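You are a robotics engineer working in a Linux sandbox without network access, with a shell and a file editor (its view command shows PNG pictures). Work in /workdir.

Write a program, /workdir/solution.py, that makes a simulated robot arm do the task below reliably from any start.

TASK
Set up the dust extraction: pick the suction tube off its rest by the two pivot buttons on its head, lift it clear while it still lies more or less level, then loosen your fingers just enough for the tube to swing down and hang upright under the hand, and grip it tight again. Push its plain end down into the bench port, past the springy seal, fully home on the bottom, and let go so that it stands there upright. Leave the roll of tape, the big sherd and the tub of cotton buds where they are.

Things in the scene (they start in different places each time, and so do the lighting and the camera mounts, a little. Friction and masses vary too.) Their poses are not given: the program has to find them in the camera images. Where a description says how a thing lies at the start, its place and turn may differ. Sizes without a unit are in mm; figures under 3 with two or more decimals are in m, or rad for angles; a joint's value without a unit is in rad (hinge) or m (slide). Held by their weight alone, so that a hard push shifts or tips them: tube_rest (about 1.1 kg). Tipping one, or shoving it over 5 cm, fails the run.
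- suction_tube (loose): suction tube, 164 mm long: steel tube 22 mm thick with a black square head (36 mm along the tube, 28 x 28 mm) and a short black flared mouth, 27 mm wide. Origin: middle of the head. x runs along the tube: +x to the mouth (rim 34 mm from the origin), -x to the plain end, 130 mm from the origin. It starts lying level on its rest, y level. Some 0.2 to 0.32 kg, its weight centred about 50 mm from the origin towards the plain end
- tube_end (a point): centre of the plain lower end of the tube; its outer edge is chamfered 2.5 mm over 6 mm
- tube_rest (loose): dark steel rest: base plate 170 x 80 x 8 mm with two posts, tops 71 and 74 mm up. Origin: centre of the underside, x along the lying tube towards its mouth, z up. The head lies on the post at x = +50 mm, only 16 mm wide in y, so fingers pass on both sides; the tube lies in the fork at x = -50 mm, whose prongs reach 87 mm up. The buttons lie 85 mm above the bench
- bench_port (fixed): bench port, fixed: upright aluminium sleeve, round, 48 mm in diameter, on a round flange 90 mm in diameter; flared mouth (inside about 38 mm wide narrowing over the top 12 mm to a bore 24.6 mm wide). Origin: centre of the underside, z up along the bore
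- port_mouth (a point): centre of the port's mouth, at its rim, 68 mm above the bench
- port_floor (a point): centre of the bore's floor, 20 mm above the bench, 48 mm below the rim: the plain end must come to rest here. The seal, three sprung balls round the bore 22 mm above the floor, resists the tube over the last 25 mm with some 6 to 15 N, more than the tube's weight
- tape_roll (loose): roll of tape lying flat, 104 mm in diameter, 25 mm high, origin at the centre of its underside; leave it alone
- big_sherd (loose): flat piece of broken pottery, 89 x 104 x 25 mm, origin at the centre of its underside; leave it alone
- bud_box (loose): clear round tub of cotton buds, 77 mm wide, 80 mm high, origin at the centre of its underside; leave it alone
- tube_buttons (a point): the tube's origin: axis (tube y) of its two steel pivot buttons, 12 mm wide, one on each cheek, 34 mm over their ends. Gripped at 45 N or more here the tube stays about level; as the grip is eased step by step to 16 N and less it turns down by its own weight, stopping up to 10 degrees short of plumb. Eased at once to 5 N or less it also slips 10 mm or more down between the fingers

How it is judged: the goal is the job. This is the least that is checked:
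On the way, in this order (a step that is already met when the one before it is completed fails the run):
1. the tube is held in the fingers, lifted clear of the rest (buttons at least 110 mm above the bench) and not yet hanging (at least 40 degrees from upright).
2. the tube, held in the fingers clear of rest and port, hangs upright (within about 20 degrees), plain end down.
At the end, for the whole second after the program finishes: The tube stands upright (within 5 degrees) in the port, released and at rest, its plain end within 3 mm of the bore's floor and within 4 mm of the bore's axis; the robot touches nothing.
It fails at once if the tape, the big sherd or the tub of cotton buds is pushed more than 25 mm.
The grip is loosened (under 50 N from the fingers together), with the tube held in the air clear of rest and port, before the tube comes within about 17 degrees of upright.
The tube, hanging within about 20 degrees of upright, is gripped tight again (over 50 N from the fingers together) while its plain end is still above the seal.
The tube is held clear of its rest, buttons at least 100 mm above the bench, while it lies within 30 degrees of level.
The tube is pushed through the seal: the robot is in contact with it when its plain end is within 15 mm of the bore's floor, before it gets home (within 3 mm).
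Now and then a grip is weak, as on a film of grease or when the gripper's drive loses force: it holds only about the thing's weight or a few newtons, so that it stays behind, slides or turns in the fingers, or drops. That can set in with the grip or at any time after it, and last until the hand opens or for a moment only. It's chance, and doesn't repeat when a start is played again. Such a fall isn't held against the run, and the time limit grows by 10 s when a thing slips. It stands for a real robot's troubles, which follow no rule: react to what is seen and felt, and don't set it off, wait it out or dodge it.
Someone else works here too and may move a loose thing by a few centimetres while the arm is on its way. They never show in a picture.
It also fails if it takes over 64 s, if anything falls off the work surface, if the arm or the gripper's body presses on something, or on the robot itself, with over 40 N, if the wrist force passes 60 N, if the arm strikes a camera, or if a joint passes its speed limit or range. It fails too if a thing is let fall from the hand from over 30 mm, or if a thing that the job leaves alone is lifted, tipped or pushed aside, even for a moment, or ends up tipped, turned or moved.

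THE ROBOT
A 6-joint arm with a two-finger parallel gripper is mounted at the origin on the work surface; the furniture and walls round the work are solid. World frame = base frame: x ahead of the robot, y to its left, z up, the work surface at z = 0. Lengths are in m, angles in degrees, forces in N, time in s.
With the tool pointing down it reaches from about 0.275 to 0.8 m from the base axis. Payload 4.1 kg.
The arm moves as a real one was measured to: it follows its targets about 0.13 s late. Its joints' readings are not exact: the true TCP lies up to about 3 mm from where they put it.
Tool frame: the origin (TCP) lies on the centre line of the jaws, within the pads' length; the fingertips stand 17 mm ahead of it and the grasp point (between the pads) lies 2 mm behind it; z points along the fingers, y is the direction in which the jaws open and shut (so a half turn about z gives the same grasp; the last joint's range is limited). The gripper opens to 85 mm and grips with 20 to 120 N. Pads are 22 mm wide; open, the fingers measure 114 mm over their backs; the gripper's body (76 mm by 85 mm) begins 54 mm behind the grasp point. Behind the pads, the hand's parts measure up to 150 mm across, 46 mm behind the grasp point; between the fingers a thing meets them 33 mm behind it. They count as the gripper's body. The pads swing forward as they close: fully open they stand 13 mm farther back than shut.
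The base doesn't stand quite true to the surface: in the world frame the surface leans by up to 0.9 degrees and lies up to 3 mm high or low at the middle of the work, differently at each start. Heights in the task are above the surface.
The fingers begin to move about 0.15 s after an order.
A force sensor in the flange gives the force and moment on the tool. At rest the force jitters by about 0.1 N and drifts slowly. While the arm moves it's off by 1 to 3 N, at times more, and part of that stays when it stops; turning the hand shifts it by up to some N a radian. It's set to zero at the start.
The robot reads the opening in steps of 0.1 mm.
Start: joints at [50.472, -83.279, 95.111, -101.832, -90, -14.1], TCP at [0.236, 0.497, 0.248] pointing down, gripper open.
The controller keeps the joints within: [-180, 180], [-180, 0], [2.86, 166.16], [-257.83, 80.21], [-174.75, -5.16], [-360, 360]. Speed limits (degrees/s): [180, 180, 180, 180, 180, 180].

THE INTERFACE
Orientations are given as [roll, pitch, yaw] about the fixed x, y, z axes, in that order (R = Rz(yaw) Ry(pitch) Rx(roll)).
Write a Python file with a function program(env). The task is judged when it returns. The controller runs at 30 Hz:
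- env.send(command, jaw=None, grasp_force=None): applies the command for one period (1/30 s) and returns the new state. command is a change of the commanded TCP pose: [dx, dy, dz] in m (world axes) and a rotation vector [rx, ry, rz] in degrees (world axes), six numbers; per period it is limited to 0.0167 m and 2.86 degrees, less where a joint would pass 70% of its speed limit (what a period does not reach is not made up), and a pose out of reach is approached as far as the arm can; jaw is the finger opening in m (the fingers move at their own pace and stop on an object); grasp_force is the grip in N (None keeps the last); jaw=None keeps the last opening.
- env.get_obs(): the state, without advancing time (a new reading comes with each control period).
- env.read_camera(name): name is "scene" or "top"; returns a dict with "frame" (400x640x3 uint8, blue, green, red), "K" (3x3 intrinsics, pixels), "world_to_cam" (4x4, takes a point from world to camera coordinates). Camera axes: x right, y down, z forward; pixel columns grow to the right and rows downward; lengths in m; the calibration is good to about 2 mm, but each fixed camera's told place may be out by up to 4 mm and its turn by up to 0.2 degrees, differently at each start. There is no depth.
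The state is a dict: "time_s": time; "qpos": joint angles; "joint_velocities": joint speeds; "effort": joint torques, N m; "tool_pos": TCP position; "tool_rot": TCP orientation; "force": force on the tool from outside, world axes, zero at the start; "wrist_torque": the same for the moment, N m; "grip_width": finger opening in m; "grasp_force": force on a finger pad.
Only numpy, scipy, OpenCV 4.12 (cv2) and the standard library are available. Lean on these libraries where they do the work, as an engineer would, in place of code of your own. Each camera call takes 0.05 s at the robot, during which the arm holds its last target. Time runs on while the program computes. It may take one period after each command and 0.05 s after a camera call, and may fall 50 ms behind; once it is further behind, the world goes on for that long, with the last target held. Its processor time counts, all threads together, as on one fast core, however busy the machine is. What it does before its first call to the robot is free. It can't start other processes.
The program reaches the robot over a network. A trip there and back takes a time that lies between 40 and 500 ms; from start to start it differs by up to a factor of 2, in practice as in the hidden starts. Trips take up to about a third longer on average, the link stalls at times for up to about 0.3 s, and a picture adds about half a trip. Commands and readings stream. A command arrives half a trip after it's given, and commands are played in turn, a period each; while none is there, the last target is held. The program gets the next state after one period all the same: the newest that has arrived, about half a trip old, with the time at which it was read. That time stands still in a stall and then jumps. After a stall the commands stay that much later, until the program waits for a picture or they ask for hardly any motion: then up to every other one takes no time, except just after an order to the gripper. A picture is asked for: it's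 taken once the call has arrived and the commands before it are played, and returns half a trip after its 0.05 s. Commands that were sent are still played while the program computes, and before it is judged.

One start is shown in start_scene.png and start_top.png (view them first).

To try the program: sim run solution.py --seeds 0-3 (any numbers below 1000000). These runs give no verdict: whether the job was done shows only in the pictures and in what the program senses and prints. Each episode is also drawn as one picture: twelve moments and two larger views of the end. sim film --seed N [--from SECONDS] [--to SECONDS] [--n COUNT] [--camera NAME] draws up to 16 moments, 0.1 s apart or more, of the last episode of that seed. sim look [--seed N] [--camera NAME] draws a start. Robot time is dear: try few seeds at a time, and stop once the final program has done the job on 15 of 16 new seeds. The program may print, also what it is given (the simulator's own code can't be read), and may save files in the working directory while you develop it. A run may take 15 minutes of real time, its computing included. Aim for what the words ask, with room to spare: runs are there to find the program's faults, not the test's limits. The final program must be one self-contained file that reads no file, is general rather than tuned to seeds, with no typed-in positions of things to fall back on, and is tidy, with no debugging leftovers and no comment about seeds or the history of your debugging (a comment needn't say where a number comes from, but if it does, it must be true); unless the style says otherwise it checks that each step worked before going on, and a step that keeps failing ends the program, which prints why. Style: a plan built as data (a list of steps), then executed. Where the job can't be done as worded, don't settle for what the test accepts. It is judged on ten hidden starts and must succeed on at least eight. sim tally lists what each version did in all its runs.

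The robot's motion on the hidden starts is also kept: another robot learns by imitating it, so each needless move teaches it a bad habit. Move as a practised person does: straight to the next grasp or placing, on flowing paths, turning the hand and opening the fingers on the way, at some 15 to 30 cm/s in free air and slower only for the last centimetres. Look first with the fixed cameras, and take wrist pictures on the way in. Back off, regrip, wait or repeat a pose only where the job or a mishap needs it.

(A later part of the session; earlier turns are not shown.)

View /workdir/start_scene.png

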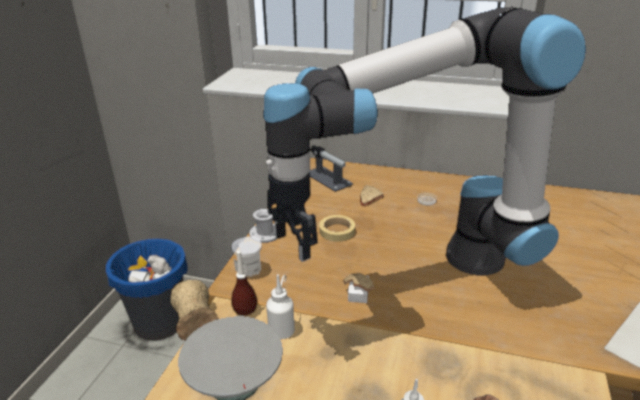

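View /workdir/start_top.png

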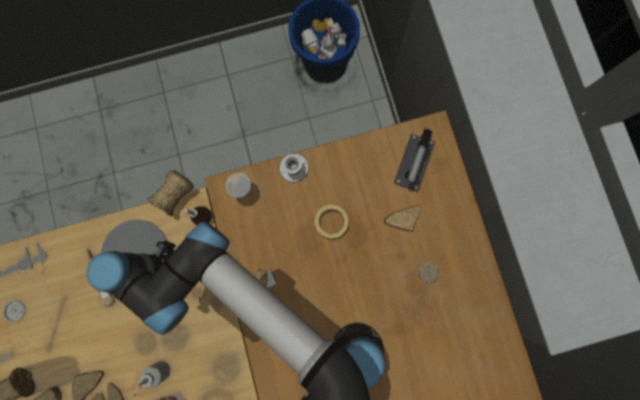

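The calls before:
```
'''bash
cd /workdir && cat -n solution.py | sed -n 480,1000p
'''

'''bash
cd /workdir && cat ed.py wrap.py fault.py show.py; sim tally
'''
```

```text
   480	class Survey:
   481	    """Where things stand, from all sightings, allowing for the cameras' errors and the bench's lean."""
   482	
   483	    def __init__(self):
   484	        self.sightings = {}
   485	        self.camera_error = {"top": 1.1, "scene": 1.2}     # pixels
   486	
   487	    def add(self, thing, camera, view, point):
   488	        self.sightings[thing, camera] = view, point
   489	
   490	    def forget(self, thing):
   491	        self.sightings = {key: seen for key, seen in self.sightings.items() if key[0] != thing}
   492	
   493	    def keep_as_landmark(self, thing):
   494	        """The thing has moved, but where it stood still tells of the cameras and the bench."""
   495	        landmark = object()
   496	        self.sightings = {(landmark if name == thing else name, camera): seen
   497	                          for (name, camera), seen in self.sightings.items()}
   498	
   499	    def locate(self):
   500	        """Each thing's place, with the bench's height there as z."""
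   501	        return self.adjust(list(self.sightings.items()))[0]
   502	
   503	    def surprise(self, thing, camera, view, point):
   504	        """How badly a new sighting would agree with the others (chi square)."""
   505	        known = list(self.sightings.items())
   506	        return self.adjust(known + [((thing, camera), (view, point))])[1] - self.adjust(known)[1]
   507	
   508	    def adjust(self, sightings):
   509	        first = {thing: point[:2] for (thing, _), (_, point) in sightings}
   510	        middle = np.mean(list(first.values()), axis=0)
   511	        spread = np.r_[np.repeat(list(self.camera_error.values()), 2), 2.4 * MM, 0.008, 0.008]
   512	
   513	        def places(v):
   514	            height, *lean = v[4:7] * spread[4:]
   515	            spots = np.array(list(first.values())) + v[7:].reshape(-1, 2) * MM
   516	            return {thing: np.r_[xy, height + (xy - middle) @ lean] for thing, xy in zip(first, spots)}
   517	
   518	        def residual(v):
   519	            at, offset = places(v), dict(zip(self.camera_error, (v[:4] * spread[:4]).reshape(2, 2)))
   520	            return np.concatenate([v[:7]] + [
   521	                (view.project(at[thing] + point[2] * UP) + offset[camera] - view.project(point)) / (0.3, 0.5)
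   522	                for (thing, camera), (view, point) in sightings])
   523	
   524	        best = least_squares(residual, np.zeros(7 + 2 * len(first)), x_scale=10.0, ftol=1e-4)
   525	        return places(best.x), 2 * best.cost
   526	
   527	
   528	# ---------------------------------------------------------------- motion
   529	
   530	class Arm:
   531	    """Streams targets to the robot and keeps the commanded pose and the latest readings."""
   532	
   533	    def __init__(self, env):
   534	        self.env, self.state = env, env.get_obs()
   535	        self.pos, self.rot = tool_pose(self.state)
   536	        self.recent = deque([self.state], maxlen=6)
   537	
   538	    def send(self, pos=None, rot=None, jaw=None, force=None):
   539	        pos, rot = self.pos if pos is None else pos, self.rot if rot is None else rot
   540	        spin = Rotation.from_matrix(rot @ self.rot.T).as_rotvec(degrees=True)
   541	        self.state = self.env.send([*(pos - self.pos), *spin], jaw=jaw, grasp_force=force)
   542	        self.pos, self.rot = pos, rot
   543	        self.recent.append(self.state)
   544	
   545	    def mean(self, key, count=6):
   546	        return np.mean([state[key] for state in self.recent][-count:], axis=0)
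   547	
   548	    def move(self, *points, rot=None, speed=0.3, turn_from=0.0, jaw=None, watch=None):
   549	        """Follow the Bezier curve with these control points, easing in and out and turning on the way."""
   550	        curve = BPoly(np.array([self.pos, *points])[:, None], [0, 1])(np.linspace(0, 1, 200))
   551	        length = np.r_[0, np.cumsum(np.linalg.norm(np.diff(curve, axis=0), axis=1) + 1e-9)]
   552	        first = self.rot
   553	        spin = Rotation.from_matrix((first if rot is None else rot) @ first.T).as_rotvec()
   554	        straight = turn_from / length[-1]
   555	        cruise = max(length[-1] / speed, np.degrees(np.linalg.norm(spin)) / (1 - straight) / 80, 0.2)
   556	        ramp = np.hanning(round(min(cruise, 0.45) * RATE) + 2)[1:-1]
   557	        pace = np.convolve(np.ones(int(np.ceil(cruise * RATE))), ramp)
   558	        for share in np.cumsum(pace) / pace.sum():
   559	            pos = np.array([np.interp(share * length[-1], length, axis) for axis in curve.T])
   560	            turned = np.interp(share, (straight, 1), (0, 1))
   561	            self.send(pos, Rotation.from_rotvec(turned * spin).as_matrix() @ first, jaw)
   562	            if watch:
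   563	                watch()
   564	
   565	    def wait(self, done, timeout, **gripper):
   566	        """Hold still until done() is true; returns whether it became so."""
   567	        for _ in range(round(timeout * RATE)):
   568	            self.send(**gripper)
   569	            if done():
   570	                return True
   571	        return False
   572	
   573	    def arrived(self):
   574	        return np.linalg.norm(self.state["tool_pos"] - self.pos) < 1 * MM
   575	
   576	    def look(self, camera, shift=(0.0, 0.0)):
   577	        shot = self.env.read_camera(camera)
   578	        self.state = self.env.get_obs()
   579	        return View(shot, self.state, shift)
   580	
   581	
   582	# ---------------------------------------------------------------- the steps
   583	
   584	class Job:
   585	    """The steps of the plan, and what they learn and hand on."""
   586	
   587	    def __init__(self, env):
   588	        self.arm, self.survey = Arm(env), Survey()
   589	        self.lookout = self.arm.pos, self.arm.rot
   590	        self.scene_shift = np.zeros(2)
   591	        self.top_view = self.early_view = self.scene_view = self.level_view = None
   592	        self.places = self.on_rest = self.tube_model = self.tube_yaw = None
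   593	        self.pivot = self.tilt = None       # of the tube in the hand
   594	        self.side = None                    # the mouth of the level tube points along side * tool x
   595	        self.posts = []
   596	        self.grasps = self.jams = 0
   597	
   598	    def lying_height(self):
   599	        return REST_HEIGHT if self.on_rest else BENCH_HEIGHT
   600	
   601	    def note_tube(self, camera, view, fit):
   602	        self.survey.add("tube", camera, view, np.r_[fit.x[:2] * MM, self.lying_height()])
   603	        self.places = self.survey.locate()
   604	
   605	    def grasp_pose(self):
   606	        yaw, depth = yaw_of(self.arm.rot[:, 0]), GRASP_DEPTH if self.on_rest else GRASP_DEPTH + 2 * MM
   607	        return (self.places["tube"] + (self.lying_height() + depth) * UP,
   608	                hand_down(yaw + half_turn_wrap(self.tube_yaw - yaw)))
   609	
   610	    def hand_fits(self, behind):
   611	        """Whether the knuckles clear the port and the rest's posts, this far behind the buttons."""
   612	        axes = turn(UP, self.tube_yaw)
   613	        for place, radius in [(self.places["port"], 30 * MM)] + [(post, 16 * MM) for post in self.posts]:
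   614	            offset = (place - self.places["tube"]) @ axes + behind * X
   615	            if np.hypot(*np.maximum(abs(offset[:2]) - (16 * MM, JAW_NARROW / 2 + 37 * MM), 0)) < radius + 3 * MM:
   616	                return False
   617	        return True
   618	
   619	    def swing_pose(self):
   620	        """Over the port, with the plane of the swing square to the scene camera's line of sight."""
   621	        pos, yaw = self.places["port"] + SWING_HEIGHT * UP, yaw_of(self.arm.rot[:, 0])
   622	        return pos, hand_down(yaw + half_turn_wrap(yaw_of(pos - self.scene_view.eye) + 90 - yaw))
   623	
   624	    def tube_end(self, hand):
   625	        origin, rot = tube_in_hand(self.pivot, self.tilt, hand)
   626	        return origin - TUBE_LENGTH * rot[:, 0]
   627	
   628	    def check_held(self):
   629	        arm = self.arm
   630	        if arm.state["grip_width"] > BUTTON_SPAN - 4.5 * MM:
   631	            return
   632	        if not arm.wait(lambda: arm.state["grip_width"] < 10 * MM, 0.6, jaw=0.0):
   633	            raise Mishap("the fingers slipped off the buttons", "lay it down")
   634	        gone = {name: np.linalg.norm((arm.pos - place)[:2]) for name, place in self.places.items()}
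   635	        raise Mishap("the tube slipped out of the hand", "look in the port" if gone["port"] < 0.04 and self.level_view
   636	                     else "pick again" if gone["tube"] < 0.06 else "search")
   637	
   638	    def grip(self, force):
   639	        """Close the fingers; returns whether they reach the force."""
   640	        arm = self.arm
   641	        arm.wait(lambda: arm.state["grasp_force"] > 0.85 * force or arm.state["grip_width"] < 10 * MM,
   642	                 1.0, jaw=0.0, force=force)
   643	        return arm.state["grasp_force"] > 0.7 * force
   644	
   645	    def open_fingers(self):
   646	        if not self.arm.wait(lambda: self.arm.state["grip_width"] > BUTTON_SPAN + 6 * MM, 2.0, jaw=JAW_OPEN):
   647	            raise Mishap("the fingers did not open", None)
   648	
   649	    def descend_and_grip(self, grasp, rot, remedy, span=BUTTON_SPAN):
   650	        arm, drop = self.arm, self.arm.pos[2] - grasp[2]
   651	        free = arm.mean("force")[2]
   652	
   653	        def check_free():
   654	            if arm.state["force"][2] - free > 10:
   655	                arm.send(arm.pos + min(arm.state["tool_pos"][2] - arm.pos[2], 16 * MM) * UP)
   656	                raise Mishap("the fingers met something on the way down", remedy)
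   657	
   658	        on_bench = grasp[2] < REST_HEIGHT / 2
   659	        arm.move(grasp + 0.7 * drop * UP, grasp + 0.5 * drop * UP, grasp, rot=rot, speed=0.06 if on_bench else 0.13,
   660	                 jaw=JAW_NARROW if on_bench else JAW_OPEN, watch=check_free)
   661	        if not self.grip(CARRY_FORCE):
   662	            raise Mishap("the fingers got no firm grip", remedy)
   663	        if abs(arm.state["grip_width"] + arm.state["grasp_force"] / PAD_STIFFNESS - span) > 2.5 * MM:
   664	            raise Mishap("the fingers closed on the wrong part", remedy)
   665	        self.pivot = GRASP_DEPTH * UP
   666	
   667	    # The job.
   668	
   669	    def find_things(self):
   670	        view = self.top_view = self.arm.look("top").for_bench()
   671	        self.early_view, self.level_view = self.arm.look("scene", self.scene_shift), None
   672	        if ("port", "top") not in self.survey.sightings:
   673	            port = find_port(view)
   674	            if port is None:
   675	                raise Mishap("the port is not to be seen", "search")
   676	            self.survey.add("port", "top", view, np.r_[port.x * MM, PORT_RIM / 2])
   677	        tube = find_tube(view, True)
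   678	        self.on_rest = tube is not None
   679	        tube = tube or find_tube(view, False)
   680	        if tube is None:
   681	            raise Mishap("the tube is not to be seen lying within reach", "search")
   682	        self.tube_model = lying_model(self.on_rest)
   683	        if self.on_rest and self.grasps:
   684	            tube = view.fit(lambda x: lying_model(True, x[3:])(x), np.r_[tube.x, 0, 0, 0])
   685	            self.tube_model = lying_model(True, tube.x[3:])
   686	        print("DBG top", self.on_rest, tube)
   687	        self.tube_yaw = tube.x[2]
   688	        self.survey.forget("tube")
   689	        self.note_tube("top", view, tube)
   690	        if not self.on_rest and not self.hand_fits(0):
   691	            raise Mishap("it lies too near the port or the rest for the hand", "move it into the open")
   692	        if not self.on_rest and lies_button_up(view, tube.x):
   693	            raise Mishap("it has rolled onto a button", "roll it over")
   694	
   695	    def reach_over_tube(self):
   696	        grasp, rot = self.grasp_pose()
   697	        hover = np.r_[grasp[:2], max(grasp[2] + HOVER, 0.115)]
   698	        self.arm.move(np.r_[0.85 * hover[:2] + 0.15 * self.arm.pos[:2], self.arm.pos[2]], hover, rot=rot, jaw=JAW_OPEN)
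   699	
   700	    def look_again(self):
   701	        """Sight hand, tube and port from the side; the tube may have been moved meanwhile."""
   702	        self.arm.wait(lambda: self.arm.arrived() and self.arm.state["grip_width"] > JAW_OPEN - 1 * MM, 1.5)
   703	        view = self.scene_view = self.arm.look("scene", self.scene_shift)
   704	        shift = calibrate_on_hand(view)
   705	        if shift is not None:
   706	            self.scene_shift = self.scene_shift + shift
   707	            self.survey.camera_error["scene"] = 0.4
   708	            self.early_view.shift(shift)
   709	        expected = np.r_[self.places["tube"][:2] / MM, self.tube_yaw]
   710	        port_in_front = np.linalg.norm(self.places["port"] - view.eye) < np.linalg.norm(self.places["tube"] - view.eye)
   711	        in_the_way = placed(PORT, self.places["port"]) if port_in_front else []
   712	        tube = find_tube_again(view.for_bench(in_the_way), self.on_rest, self.tube_model, expected)
   713	        print("DBG hand", shift, "tube", tube and tube.x - expected)
   714	        if tube is None:
   715	            if self.on_rest:
   716	                raise Mishap("the tube is no longer where it was", "search")
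   717	            return      # down on the bench other things may hide it from the side
   718	        port = view.for_bench([] if port_in_front else self.tube_model(tube.x)).fit(port_model, self.places["port"][:2] / MM)
   719	        print("DBG port", port.x - self.places["port"][:2] / MM, port.match, port.shown)
   720	        if port.match > 0.75 and port.shown > 0.7:
   721	            self.survey.add("port", "scene", view, np.r_[port.x * MM, PORT_RIM / 2])
   722	        if self.tube_has_moved(view, tube, expected, in_the_way):
   723	            print("The tube has been moved; following it.")
   724	            self.survey.keep_as_landmark("tube")
   725	            self.tube_yaw = tube.x[2]
   726	        self.note_tube("scene", view, tube)
   727	        print("DBG places", self.places, self.tube_yaw)
   728	
   729	    def tube_has_moved(self, view, tube, expected, in_the_way):
   730	        """Compare with an earlier sighting from the side if there is one, or else with that from above."""
   731	        if ("tube", "scene") not in self.survey.sightings:
   732	            early = self.early_view.for_bench(in_the_way).fit(self.tube_model, expected)
   733	            print("DBG early", early)
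   734	            if early.match > 0.85 and early.shown > 0.45:
   735	                self.note_tube("scene", self.early_view, early)
   736	        misfit = self.survey.surprise("tube", "scene", view, np.r_[tube.x[:2] * MM, self.lying_height()])
   737	        print("DBG misfit", misfit)
   738	        return misfit > 8 or abs(tube.x[2] - self.tube_yaw) > 6
   739	
   740	    def grasp_buttons(self):
   741	        self.grasps += 1
   742	        if self.on_rest:
   743	            self.posts = [self.places["tube"] + turn(UP, self.tube_yaw) @ [x * MM, 0, 0] for x in (0, -100)]
   744	        self.descend_and_grip(*self.grasp_pose(), "pick again" if self.grasps == 1 else "search")
   745	        self.side = np.sign(self.arm.rot[:, 0] @ turn(UP, self.tube_yaw)[:, 0])
   746	
   747	    def carry_to_port(self):
   748	        pos, rot = self.swing_pose()
   749	        above = np.r_[self.arm.pos[:2], pos[2]]
   750	        self.arm.move(above, above, pos, rot=rot, turn_from=REST_HEIGHT + 0.04 - min(self.arm.pos[2], REST_HEIGHT),
   751	                      watch=self.check_held)
   752	
   753	    def check_level(self):
   754	        self.arm.wait(self.arm.arrived, 1.0)
   755	        self.level_view = self.arm.look("scene", self.scene_shift)
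   756	        self.check_held()
   757	        if not mouth_sticks_out(self.level_view, self.side):
   758	            raise Mishap("the tube turned in the fingers before its time", "lay it down")
   759	
   760	    def swing_upright(self):
   761	        """Ease the grip by 5 % a period, down to a fifth of the force at which the tube starts to turn.
   762	
   763	        That leaves the tube within some 12 degrees of plumb, whatever its weight and friction.
   764	        The gripper holds its force whatever it is set to, so it is eased by opening the jaws a hair.
   765	        """
   766	        arm, axis = self.arm, self.arm.rot[:, 1]
   767	        force, moments, onset = 42.0, [], None
   768	        while force > (4.0 if onset is None else max(onset / 5, 2.6)):
   769	            force *= 0.95
   770	            arm.send(jaw=BUTTON_SPAN - force / PAD_STIFFNESS)
   771	            self.check_held()
   772	            moments.append(arm.state["wrist_torque"] @ axis)
   773	            if onset is None and len(moments) > 8 and abs(np.mean(moments[-3:]) - np.median(moments[:-3])) > 0.025:
   774	                onset = min(arm.recent[-3]["grasp_force"], 1.6 * force)
   775	            if arm.state["grasp_force"] < 0.5 * force:
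   776	                break
   777	        arm.wait(lambda: False, 0.1)
   778	        print("DBG onset", onset, force)
   779	        self.grip(PUSH_FORCE)
   780	        self.check_held()
   781	
   782	    def check_hanging(self):
   783	        view = self.arm.look("scene", self.scene_shift)
   784	        self.check_held()
   785	        view.hide(placed(STEEL + HEAD, *tube_in_hand(GRASP_DEPTH * UP, -90 * self.side, view.hand)), margin=3)
   786	        fit = find_upright_tube(view, self.level_view, view.hand, [self.pivot[2] / MM + 1], np.arange(-42, 43, 3))
   787	        if fit is None or abs(fit.x[2]) > 20:
   788	            raise Mishap("the tube is not seen hanging upright", "lay it down")
   789	        self.pivot, self.tilt = np.array([fit.x[0], 0, fit.x[1]]) * MM, fit.x[2]
   790	
   791	    def aim_at_port(self):
   792	        """Lean the hand by the tube's remaining tilt and bring the plain end over the port's mouth."""
   793	        rot = hand_down(yaw_of(self.arm.rot[:, 0])) @ turn(Y, -self.tilt)
   794	        end = self.places["port"] + (PORT_RIM + 10 * MM) * UP
   795	        self.arm.move(end - self.tube_end((np.zeros(3), rot)), rot=rot, speed=0.06, watch=self.check_held)
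   796	
   797	    def push_home(self):
   798	        """Push down, giving way sideways. The target leads the arm only a little, which bounds the force."""
   799	        arm, floor = self.arm, self.places["port"][2] + PORT_FLOOR
   800	        lever = self.tube_end((FLANGE_BEHIND * arm.rot[:, 2], arm.rot))
   801	        speed, tight = 0.0, False
   802	        for tick in range(12 * RATE):
   803	            self.check_held()
   804	            tcp = np.array(arm.state["tool_pos"])
   805	            to_go = self.tube_end((tcp, arm.rot))[2] - floor
   806	            if tick == 0 or to_go > PORT_RIM - PORT_FLOOR + 4 * MM:
   807	                free_force, free_torque = arm.mean("force"), arm.mean("wrist_torque")
   808	            tight |= arm.state["grasp_force"] > 0.7 * PUSH_FORCE
   809	            if not tight and to_go < 30 * MM:
   810	                raise Mishap("the grip did not tighten", "look in the port")
   811	            push = arm.mean("force", 2)[2] - free_force[2]
   812	            if push > HOME_FORCE and to_go < 10 * MM:
   813	                print("DBG home", to_go, push, self.tube_end((tcp, arm.rot)) - self.places["port"])
   814	                return
   815	            if push > (JAM_FORCE if to_go < 30 * MM else HOME_FORCE):
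   816	                raise Mishap("the tube jammed short of the port's floor", "aim again")
   817	            if to_go < -30 * MM:
   818	                raise Mishap("the tube met no floor", "aim again")
   819	            # The moment tells the side force on the plain end more finely than the force reading does.
   820	            side = np.cross(arm.state["wrist_torque"] - free_torque - np.cross(lever, push * UP), UP) / lever[2]
   821	            give = np.clip(2.5 * MM * (side - np.clip(side, -0.4, 0.4)), -0.012, 0.012)
   822	            lead = (np.interp(to_go / MM, (4, 12, 30, 40), (1.8, 8, 8, 6)) * MM
   823	                    + max(arm.mean("force")[2] - free_force[2], 0) / ARM_STIFFNESS)
   824	            ahead = tcp[2] - arm.pos[2]
   825	            pace = np.interp((to_go - ahead) / MM, (3, 14), (0.01, 0.04)) / (1 + 0.3 * np.linalg.norm(side))
   826	            speed = min(speed + 0.006, pace, max(lead - ahead, 0) * RATE)
   827	            arm.send(arm.pos + (give - speed * UP) / RATE)
   828	        raise Mishap("the tube did not get home in time", "aim again")
   829	
   830	    def let_go(self):
   831	        arm = self.arm
   832	        arm.send(np.r_[arm.pos[:2], arm.state["tool_pos"][2]], jaw=JAW_OPEN)
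   833	        self.open_fingers()
   834	        arm.move(arm.pos + 75 * MM * UP, speed=0.2)
   835	
   836	    def sight_standing_tube(self):
   837	        """The tube in the port: its buttons' place and its tilt, or None."""
   838	        self.arm.wait(self.arm.arrived, 1.0)
   839	        view = self.arm.look("scene", self.scene_shift)
   840	        view.hide(placed(PORT, self.places["port"]))
   841	        view.clear &= self.level_view.clear
   842	        home, rot = self.places["port"] + (PORT_FLOOR + TUBE_LENGTH) * UP, self.level_view.hand[1]
   843	        fit = find_upright_tube(view, self.level_view, (home, rot), [0, -10, -20], np.arange(-9, 10, 3))
   844	        if fit is None or fit.relief["black"] > 0.85:
   845	            raise Mishap("the tube does not stand in the port", "search")
   846	        return home + rot @ [fit.x[0], 0, fit.x[1]] * MM, fit.x[2]
   847	
   848	    def check_standing(self):
   849	        buttons, tilt = self.sight_standing_tube()
   850	        if buttons[2] - self.places["port"][2] - TUBE_LENGTH > PORT_FLOOR + 10 * MM or abs(tilt) > 6:
   851	            raise Mishap("the tube is not fully home", "look in the port")
   852	
   853	    # After a mishap.
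   854	
   855	    def withdraw(self):
   856	        pos, rot = self.lookout
   857	        if np.linalg.norm(self.arm.pos - pos) > 1 * MM:
   858	            self.open_fingers()
   859	            above = np.r_[self.arm.pos[:2], pos[2] + 0.03]
   860	            self.arm.move(above, above, pos, rot=rot, turn_from=0.05)
   861	            self.arm.wait(self.arm.arrived, 1.0)
   862	
   863	    def back_off(self):
   864	        grasp, rot = self.grasp_pose()
   865	        self.open_fingers()
   866	        self.arm.move(np.r_[grasp[:2], max(grasp[2] + HOVER, 0.115, self.arm.pos[2])], rot=rot, speed=0.2)
   867	
   868	    def lay_down(self):
   869	        """Trail the plain end on bare bench and bring the head down round it, so that the tube lies level."""
   870	        arm, (spot, yaw) = self.arm, find_free_spot(self.top_view, self.arm.pos)
   871	        along, rot = turn(UP, yaw)[:, 0], hand_down(yaw + 90 - 90 * self.side)
   872	        end = np.r_[spot, self.places["port"][2] + BENCH_HEIGHT + GRASP_DEPTH + 8 * MM]
   873	        start = np.r_[(end - TUBE_LENGTH * along)[:2], self.places["port"][2] + TUBE_LENGTH + GRASP_DEPTH + 10 * MM]
   874	        high = SWING_HEIGHT + 0.07
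   875	        arm.send(jaw=0.0, force=CARRY_FORCE)
   876	        arm.move(np.r_[arm.pos[:2], high], np.r_[start[:2], high], np.r_[start[:2], high - 0.05], rot=rot, speed=0.2)
   877	        arm.move(start, rot=turn(np.cross(UP, along), 30) @ rot, speed=0.1)
   878	        arm.move(start + 0.55 * TUBE_LENGTH * along, end + 0.55 * TUBE_LENGTH * UP, end, rot=rot, speed=0.1)
   879	        arm.wait(arm.arrived, 0.5)
   880	
   881	    def move_into_the_open(self):
   882	        """Take the tube by its steel, wherever the hand fits, and set it down on bare bench."""
   883	        behind = next(filter(self.hand_fits, np.array([55, 40, 70, 85, 100, 115]) * MM), None)
   884	        if behind is None:
   885	            raise Mishap("the hand fits nowhere along it", None)
   886	        arm, (grasp, rot) = self.arm, self.grasp_pose()
   887	        grasp = grasp - behind * turn(UP, self.tube_yaw)[:, 0]
   888	        arm.move(np.r_[grasp[:2], arm.pos[2]], speed=0.15)
   889	        self.descend_and_grip(grasp, rot, "search", STEEL_WIDTH)
   890	        spot, yaw = find_free_spot(self.top_view, arm.pos)
   891	        end = np.r_[spot, grasp[2] + 6 * MM] - behind * turn(UP, yaw)[:, 0]
   892	        arm.move(np.r_[grasp[:2], 0.15], speed=0.2)
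   893	        arm.move(np.r_[end[:2], 0.15], rot=turn(UP, yaw - self.tube_yaw) @ rot)
   894	        arm.move(end, speed=0.15)
   895	        arm.wait(arm.arrived, 0.5)
   896	
   897	    def roll_over(self):
   898	        """Take the head by the top of its flats, stand it on an edge on bare bench, and let it tip over."""
   899	        arm, (grasp, rot) = self.arm, self.grasp_pose()
   900	        self.descend_and_grip(grasp + 7 * MM * UP, rot, "search", HEAD_WIDTH)
   901	        spot, yaw = find_free_spot(self.top_view, arm.pos, leaning=True)
   902	        along, left = turn(UP, half_turn_wrap(yaw)).T[:2]
   903	        rot = turn(along, -62) @ turn(UP, yaw - self.tube_yaw) @ rot
   904	        over = np.r_[spot, self.places["tube"][2] + 27 * MM] - 12 * MM * rot[:, 2]
   905	        above = np.r_[over[:2], 0.2]
   906	        arm.move(np.r_[arm.pos[:2], 0.2], np.r_[arm.pos[:2], 0.2], above, rot=rot, speed=0.25, turn_from=0.1)
   907	        arm.move(over, speed=0.2)
   908	        arm.wait(arm.arrived, 1.0)
   909	        free = arm.mean("force", 3)[2]
   910	        while arm.mean("force", 2)[2] - free < 4 and arm.pos[2] > over[2] - 15 * MM:
   911	            arm.send(np.r_[over[:2], max(arm.pos[2] - 0.25 * MM, arm.state["tool_pos"][2] - 1.6 * MM)])
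   912	        arm.send(arm.pos + 1.8 * MM * UP)
   913	        upper, pos = turn(along, -62) @ -left, arm.pos
   914	        for gap in np.linspace(0, 26 * MM, 18):     # the lower finger stays put while the jaws open
   915	            arm.send(pos + gap / 2 * upper, jaw=HEAD_WIDTH + gap)
   916	        arm.move(arm.pos + 35 * MM * left, arm.pos + 35 * MM * left + 0.12 * UP, speed=0.1)
   917	
   918	    def pull_back(self):
   919	        """Draw the tube out, and shift the aim along the line of sight, where it is least certain."""
   920	        self.jams += 1
   921	        pos, rot = self.level_view.hand
   922	        self.arm.move(np.r_[self.arm.pos[:2], pos[2]], pos, rot=rot, speed=0.1, watch=self.check_held)
   923	        self.arm.wait(self.arm.arrived, 1.0)
   924	        self.places["port"] = self.places["port"] + (-1) ** self.jams * self.jams * 8 * MM * rot[:, 1]
   925	
   926	    def regrasp_in_port(self):
   927	        """Take hold of a tube that stands in the port, and raise it clear of the seal."""
   928	        arm, (pos, rot) = self.arm, self.level_view.hand
   929	        self.open_fingers()
   930	        arm.move(pos + 25 * MM * UP, rot=rot, speed=0.2)
   931	        buttons, self.tilt = self.sight_standing_tube()
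   932	        self.descend_and_grip(buttons + GRASP_DEPTH * UP, rot, "look in the port")
   933	        clear = self.places["port"][2] + PORT_RIM - 12 * MM + TUBE_LENGTH + GRASP_DEPTH
   934	        arm.move(np.r_[arm.pos[:2], clear], speed=0.06, watch=self.check_held)
   935	        arm.wait(arm.arrived, 1.0)
   936	
   937	
   938	# ---------------------------------------------------------------- the plan
   939	
   940	Step = namedtuple("Step", "name action")
   941	
   942	REACH_OUT = [Step("find the tube and the port", Job.find_things),
   943	             Step("reach over the tube", Job.reach_over_tube)]
   944	PICK = [Step("look again from the side", Job.look_again),
   945	        Step("grasp the buttons", Job.grasp_buttons),
   946	        Step("carry the tube over the port", Job.carry_to_port),
   947	        Step("check that it lies level", Job.check_level),
   948	        Step("let it swing upright", Job.swing_upright)]
   949	AIM = [Step("check that it hangs upright", Job.check_hanging),
   950	       Step("aim at the port", Job.aim_at_port)]
   951	SEAT = [Step("push the tube home", Job.push_home),
   952	        Step("let go", Job.let_go),
   953	        Step("check that it stands in the port", Job.check_standing)]
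   954	
   955	PLAN = REACH_OUT + PICK + AIM + SEAT
   956	
   957	WITHDRAW = Step("clear the view from above", Job.withdraw)
   958	OVER_TUBE = [REACH_OUT[1], PICK[0]]
   959	REMEDIES = {
   960	    "search": [WITHDRAW] + PLAN,
   961	    "pick again": [Step("back off the tube", Job.back_off)] + PICK + AIM + SEAT,
   962	    "lay it down": [Step("lay the tube on the bench", Job.lay_down), WITHDRAW] + PLAN,
   963	    "move it into the open": OVER_TUBE + [Step("move the tube into the open", Job.move_into_the_open), WITHDRAW] + PLAN,
   964	    "roll it over": OVER_TUBE + [Step("roll the tube onto a flat", Job.roll_over), WITHDRAW] + PLAN,
   965	    "aim again": [Step("draw the tube back", Job.pull_back)] + AIM + SEAT,
   966	    "look in the port": [Step("regrasp the tube in the port", Job.regrasp_in_port)] + SEAT,
   967	}
   968	
   969	
   970	def program(env):
   971	    job, steps, failures = Job(env), deque(PLAN), Counter()
   972	    while steps:
   973	        step = steps.popleft()
   974	        try:
   975	            step.action(job)
   976	        except Mishap as mishap:
   977	            failures[step.name] += 1
   978	            print(f"Could not {step.name}: {mishap}.")
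   979	            if mishap.remedy is None or failures[step.name] >= TRIES:
   980	                print("Giving up.")
   981	                return
   982	            steps = deque(REMEDIES[mishap.remedy])
   983	    print("The tube stands in the port.")
```

```text
s=open('/workdir/solution.py').read()
def sub(a,b,new):
    global s
    i=s.index(a); j=s.index(b,i) if b else len(s); s=s[:i]+new+s[j:]
def rep(a,b):
    global s
    assert a in s,a
    s=s.replace(a,b)
def save(): open('/workdir/solution.py','w').write(s)

import pickle as _pk, time as _tm, sys as _sys
np.set_printoptions(precision=4,suppress=True,legacy='1.25',linewidth=200)
_program=program
class _Env:
    def __init__(s,e): s.e=e; s.L=[]; s.S=[]; s.cmd=None; s.jaw=None
    def tag(s):
        f=_sys._getframe(); t='?'
        while f:
            if f.f_code.co_qualname.startswith('Job.') and '<' not in f.f_code.co_qualname: t=f.f_code.co_name
            f=f.f_back
        return t
    def get_obs(s):
        o=s.e.get_obs()
        if s.cmd is None: s.cmd=np.array(o['tool_pos'])
        return o
    def send(s,c,jaw=None,grasp_force=None):
        o=s.e.send(c,jaw=jaw,grasp_force=grasp_force); s.cmd=s.cmd+c[:3]
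        if jaw is not None: s.jaw=jaw
        s.L.append(dict(o,tag=s.tag(),cmd=s.cmd,F=(s.jaw or 0)*1e3)); return o
    def read_camera(s,c):
        r=s.e.read_camera(c); s.S.append((s.tag(),c,r,s.e.get_obs())); return r
def program(env):
    e=_Env(env)
    try: _program(e)
    finally:
        n=_tm.time_ns(); print('LOG',n); _pk.dump((e.L,e.S),open(f'/workdir/data/e_{n}.pkl','wb'))
Fit.__repr__=lambda f:f"<{f.x.round(1)} m{f.match:.2f} s{f.shown:.2f} "+" ".join(f"{k[:2]}{v:.0f}/{f.relief[k]:.2f}" for k,v in f.shade.items() if k in('black','steel','plate'))+">"

_send=_Env.send
def _fsend(s,c,jaw=None,grasp_force=None):
    t=s.tag(); n=sum(l['tag']==t for l in s.L)
    if not hasattr(s,'f'): s.f=None
    if s.f is None and t==FT[0] and n>=FT[1]: s.f=0; print('FAULT')
    if s.f is not None and s.f<=FT[3]:
        jaw=FT[2] if s.f<FT[3] else 0.0
        if FT[2]=='ease' and s.f<FT[3]: jaw=.034-max(40*.9**s.f,5)/27500
        s.f+=1
    return _send(s,c,jaw,grasp_force)
_Env.send=_fsend
import pickle,glob,sys,numpy as np
np.set_printoptions(precision=1,suppress=True,linewidth=200)
L,S=pickle.load(open(glob.glob(f'data/e_*{sys.argv[1]}.pkl')[0],'rb'))
for l in L[::int(sys.argv[2])]:
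    if len(sys.argv)>3 and not any(l['tag'].startswith(t) for t in sys.argv[3:]): continue
    print(f"{l['time_s']:.2f} {l['tag'][:6]:6} {l['cmd']*1e3} {l['tool_pos']*1e3} w {l['grip_width']*1e3:.1f} j {l['F'] or 0:.2f} {l['grasp_force']:.1f}",l['force'],(l['wrist_torque']*1e3).round().astype(int))
versions 1-3: 13 runs
version 4, exp.py: 1 runs, on seeds 4; peak wrist force 6 N, highest fall 0 mm, largest shift of a thing to be left alone 0 mm
version 5, dev.py: 4 runs, on seeds 0-3; peak wrist force 42 N, highest fall 1127 mm, largest shift of a thing to be left alone 0 mm
version 6, dev.py: 8 runs, on seeds 0-7; peak wrist force 31 N, highest fall 19 mm, largest shift of a thing to be left alone 0 mm
version 7, dev.py: 10 runs, on seeds 5,8-16; peak wrist force 0 N, highest fall 0 mm, largest shift of a thing to be left alone 0 mm
version 8, dev.py: 11 runs, on seeds 5,8-17; peak wrist force 31 N, highest fall 0 mm, largest shift of a thing to be left alone 0 mm
version 9, fA.py: 1 runs, on seeds 9; peak wrist force 6 N, highest fall 157 mm, largest shift of a thing to be left alone 0 mm
version 10, fB.py: 1 runs, on seeds 14; peak wrist force 28 N, highest fall 3 mm, largest shift of a thing to be left alone 0 mm
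version 11, fC.py: 1 runs, on seeds 13; peak wrist force 25 N, highest fall 18 mm, largest shift of a thing to be left alone 0 mm
version 12, fD.py: 1 runs, on seeds 17; peak wrist force 31 N, highest fall 0 mm, largest shift of a thing to be left alone 0 mm
version 13, fA.py: 1 runs, on seeds 9; peak wrist force 28 N, highest fall 156 mm, largest shift of a thing to be left alone 0 mm
version 14, fA.py: 6 runs, on seeds 18-23; peak wrist force 71 N, highest fall 167 mm, largest shift of a thing to be left alone 4 mm
version 15, fA.py: 4 runs, on seeds 18-21; peak wrist force 59 N, highest fall 178 mm, largest shift of a thing to be left alone 5 mm
The program as it stands hasn't run.
```

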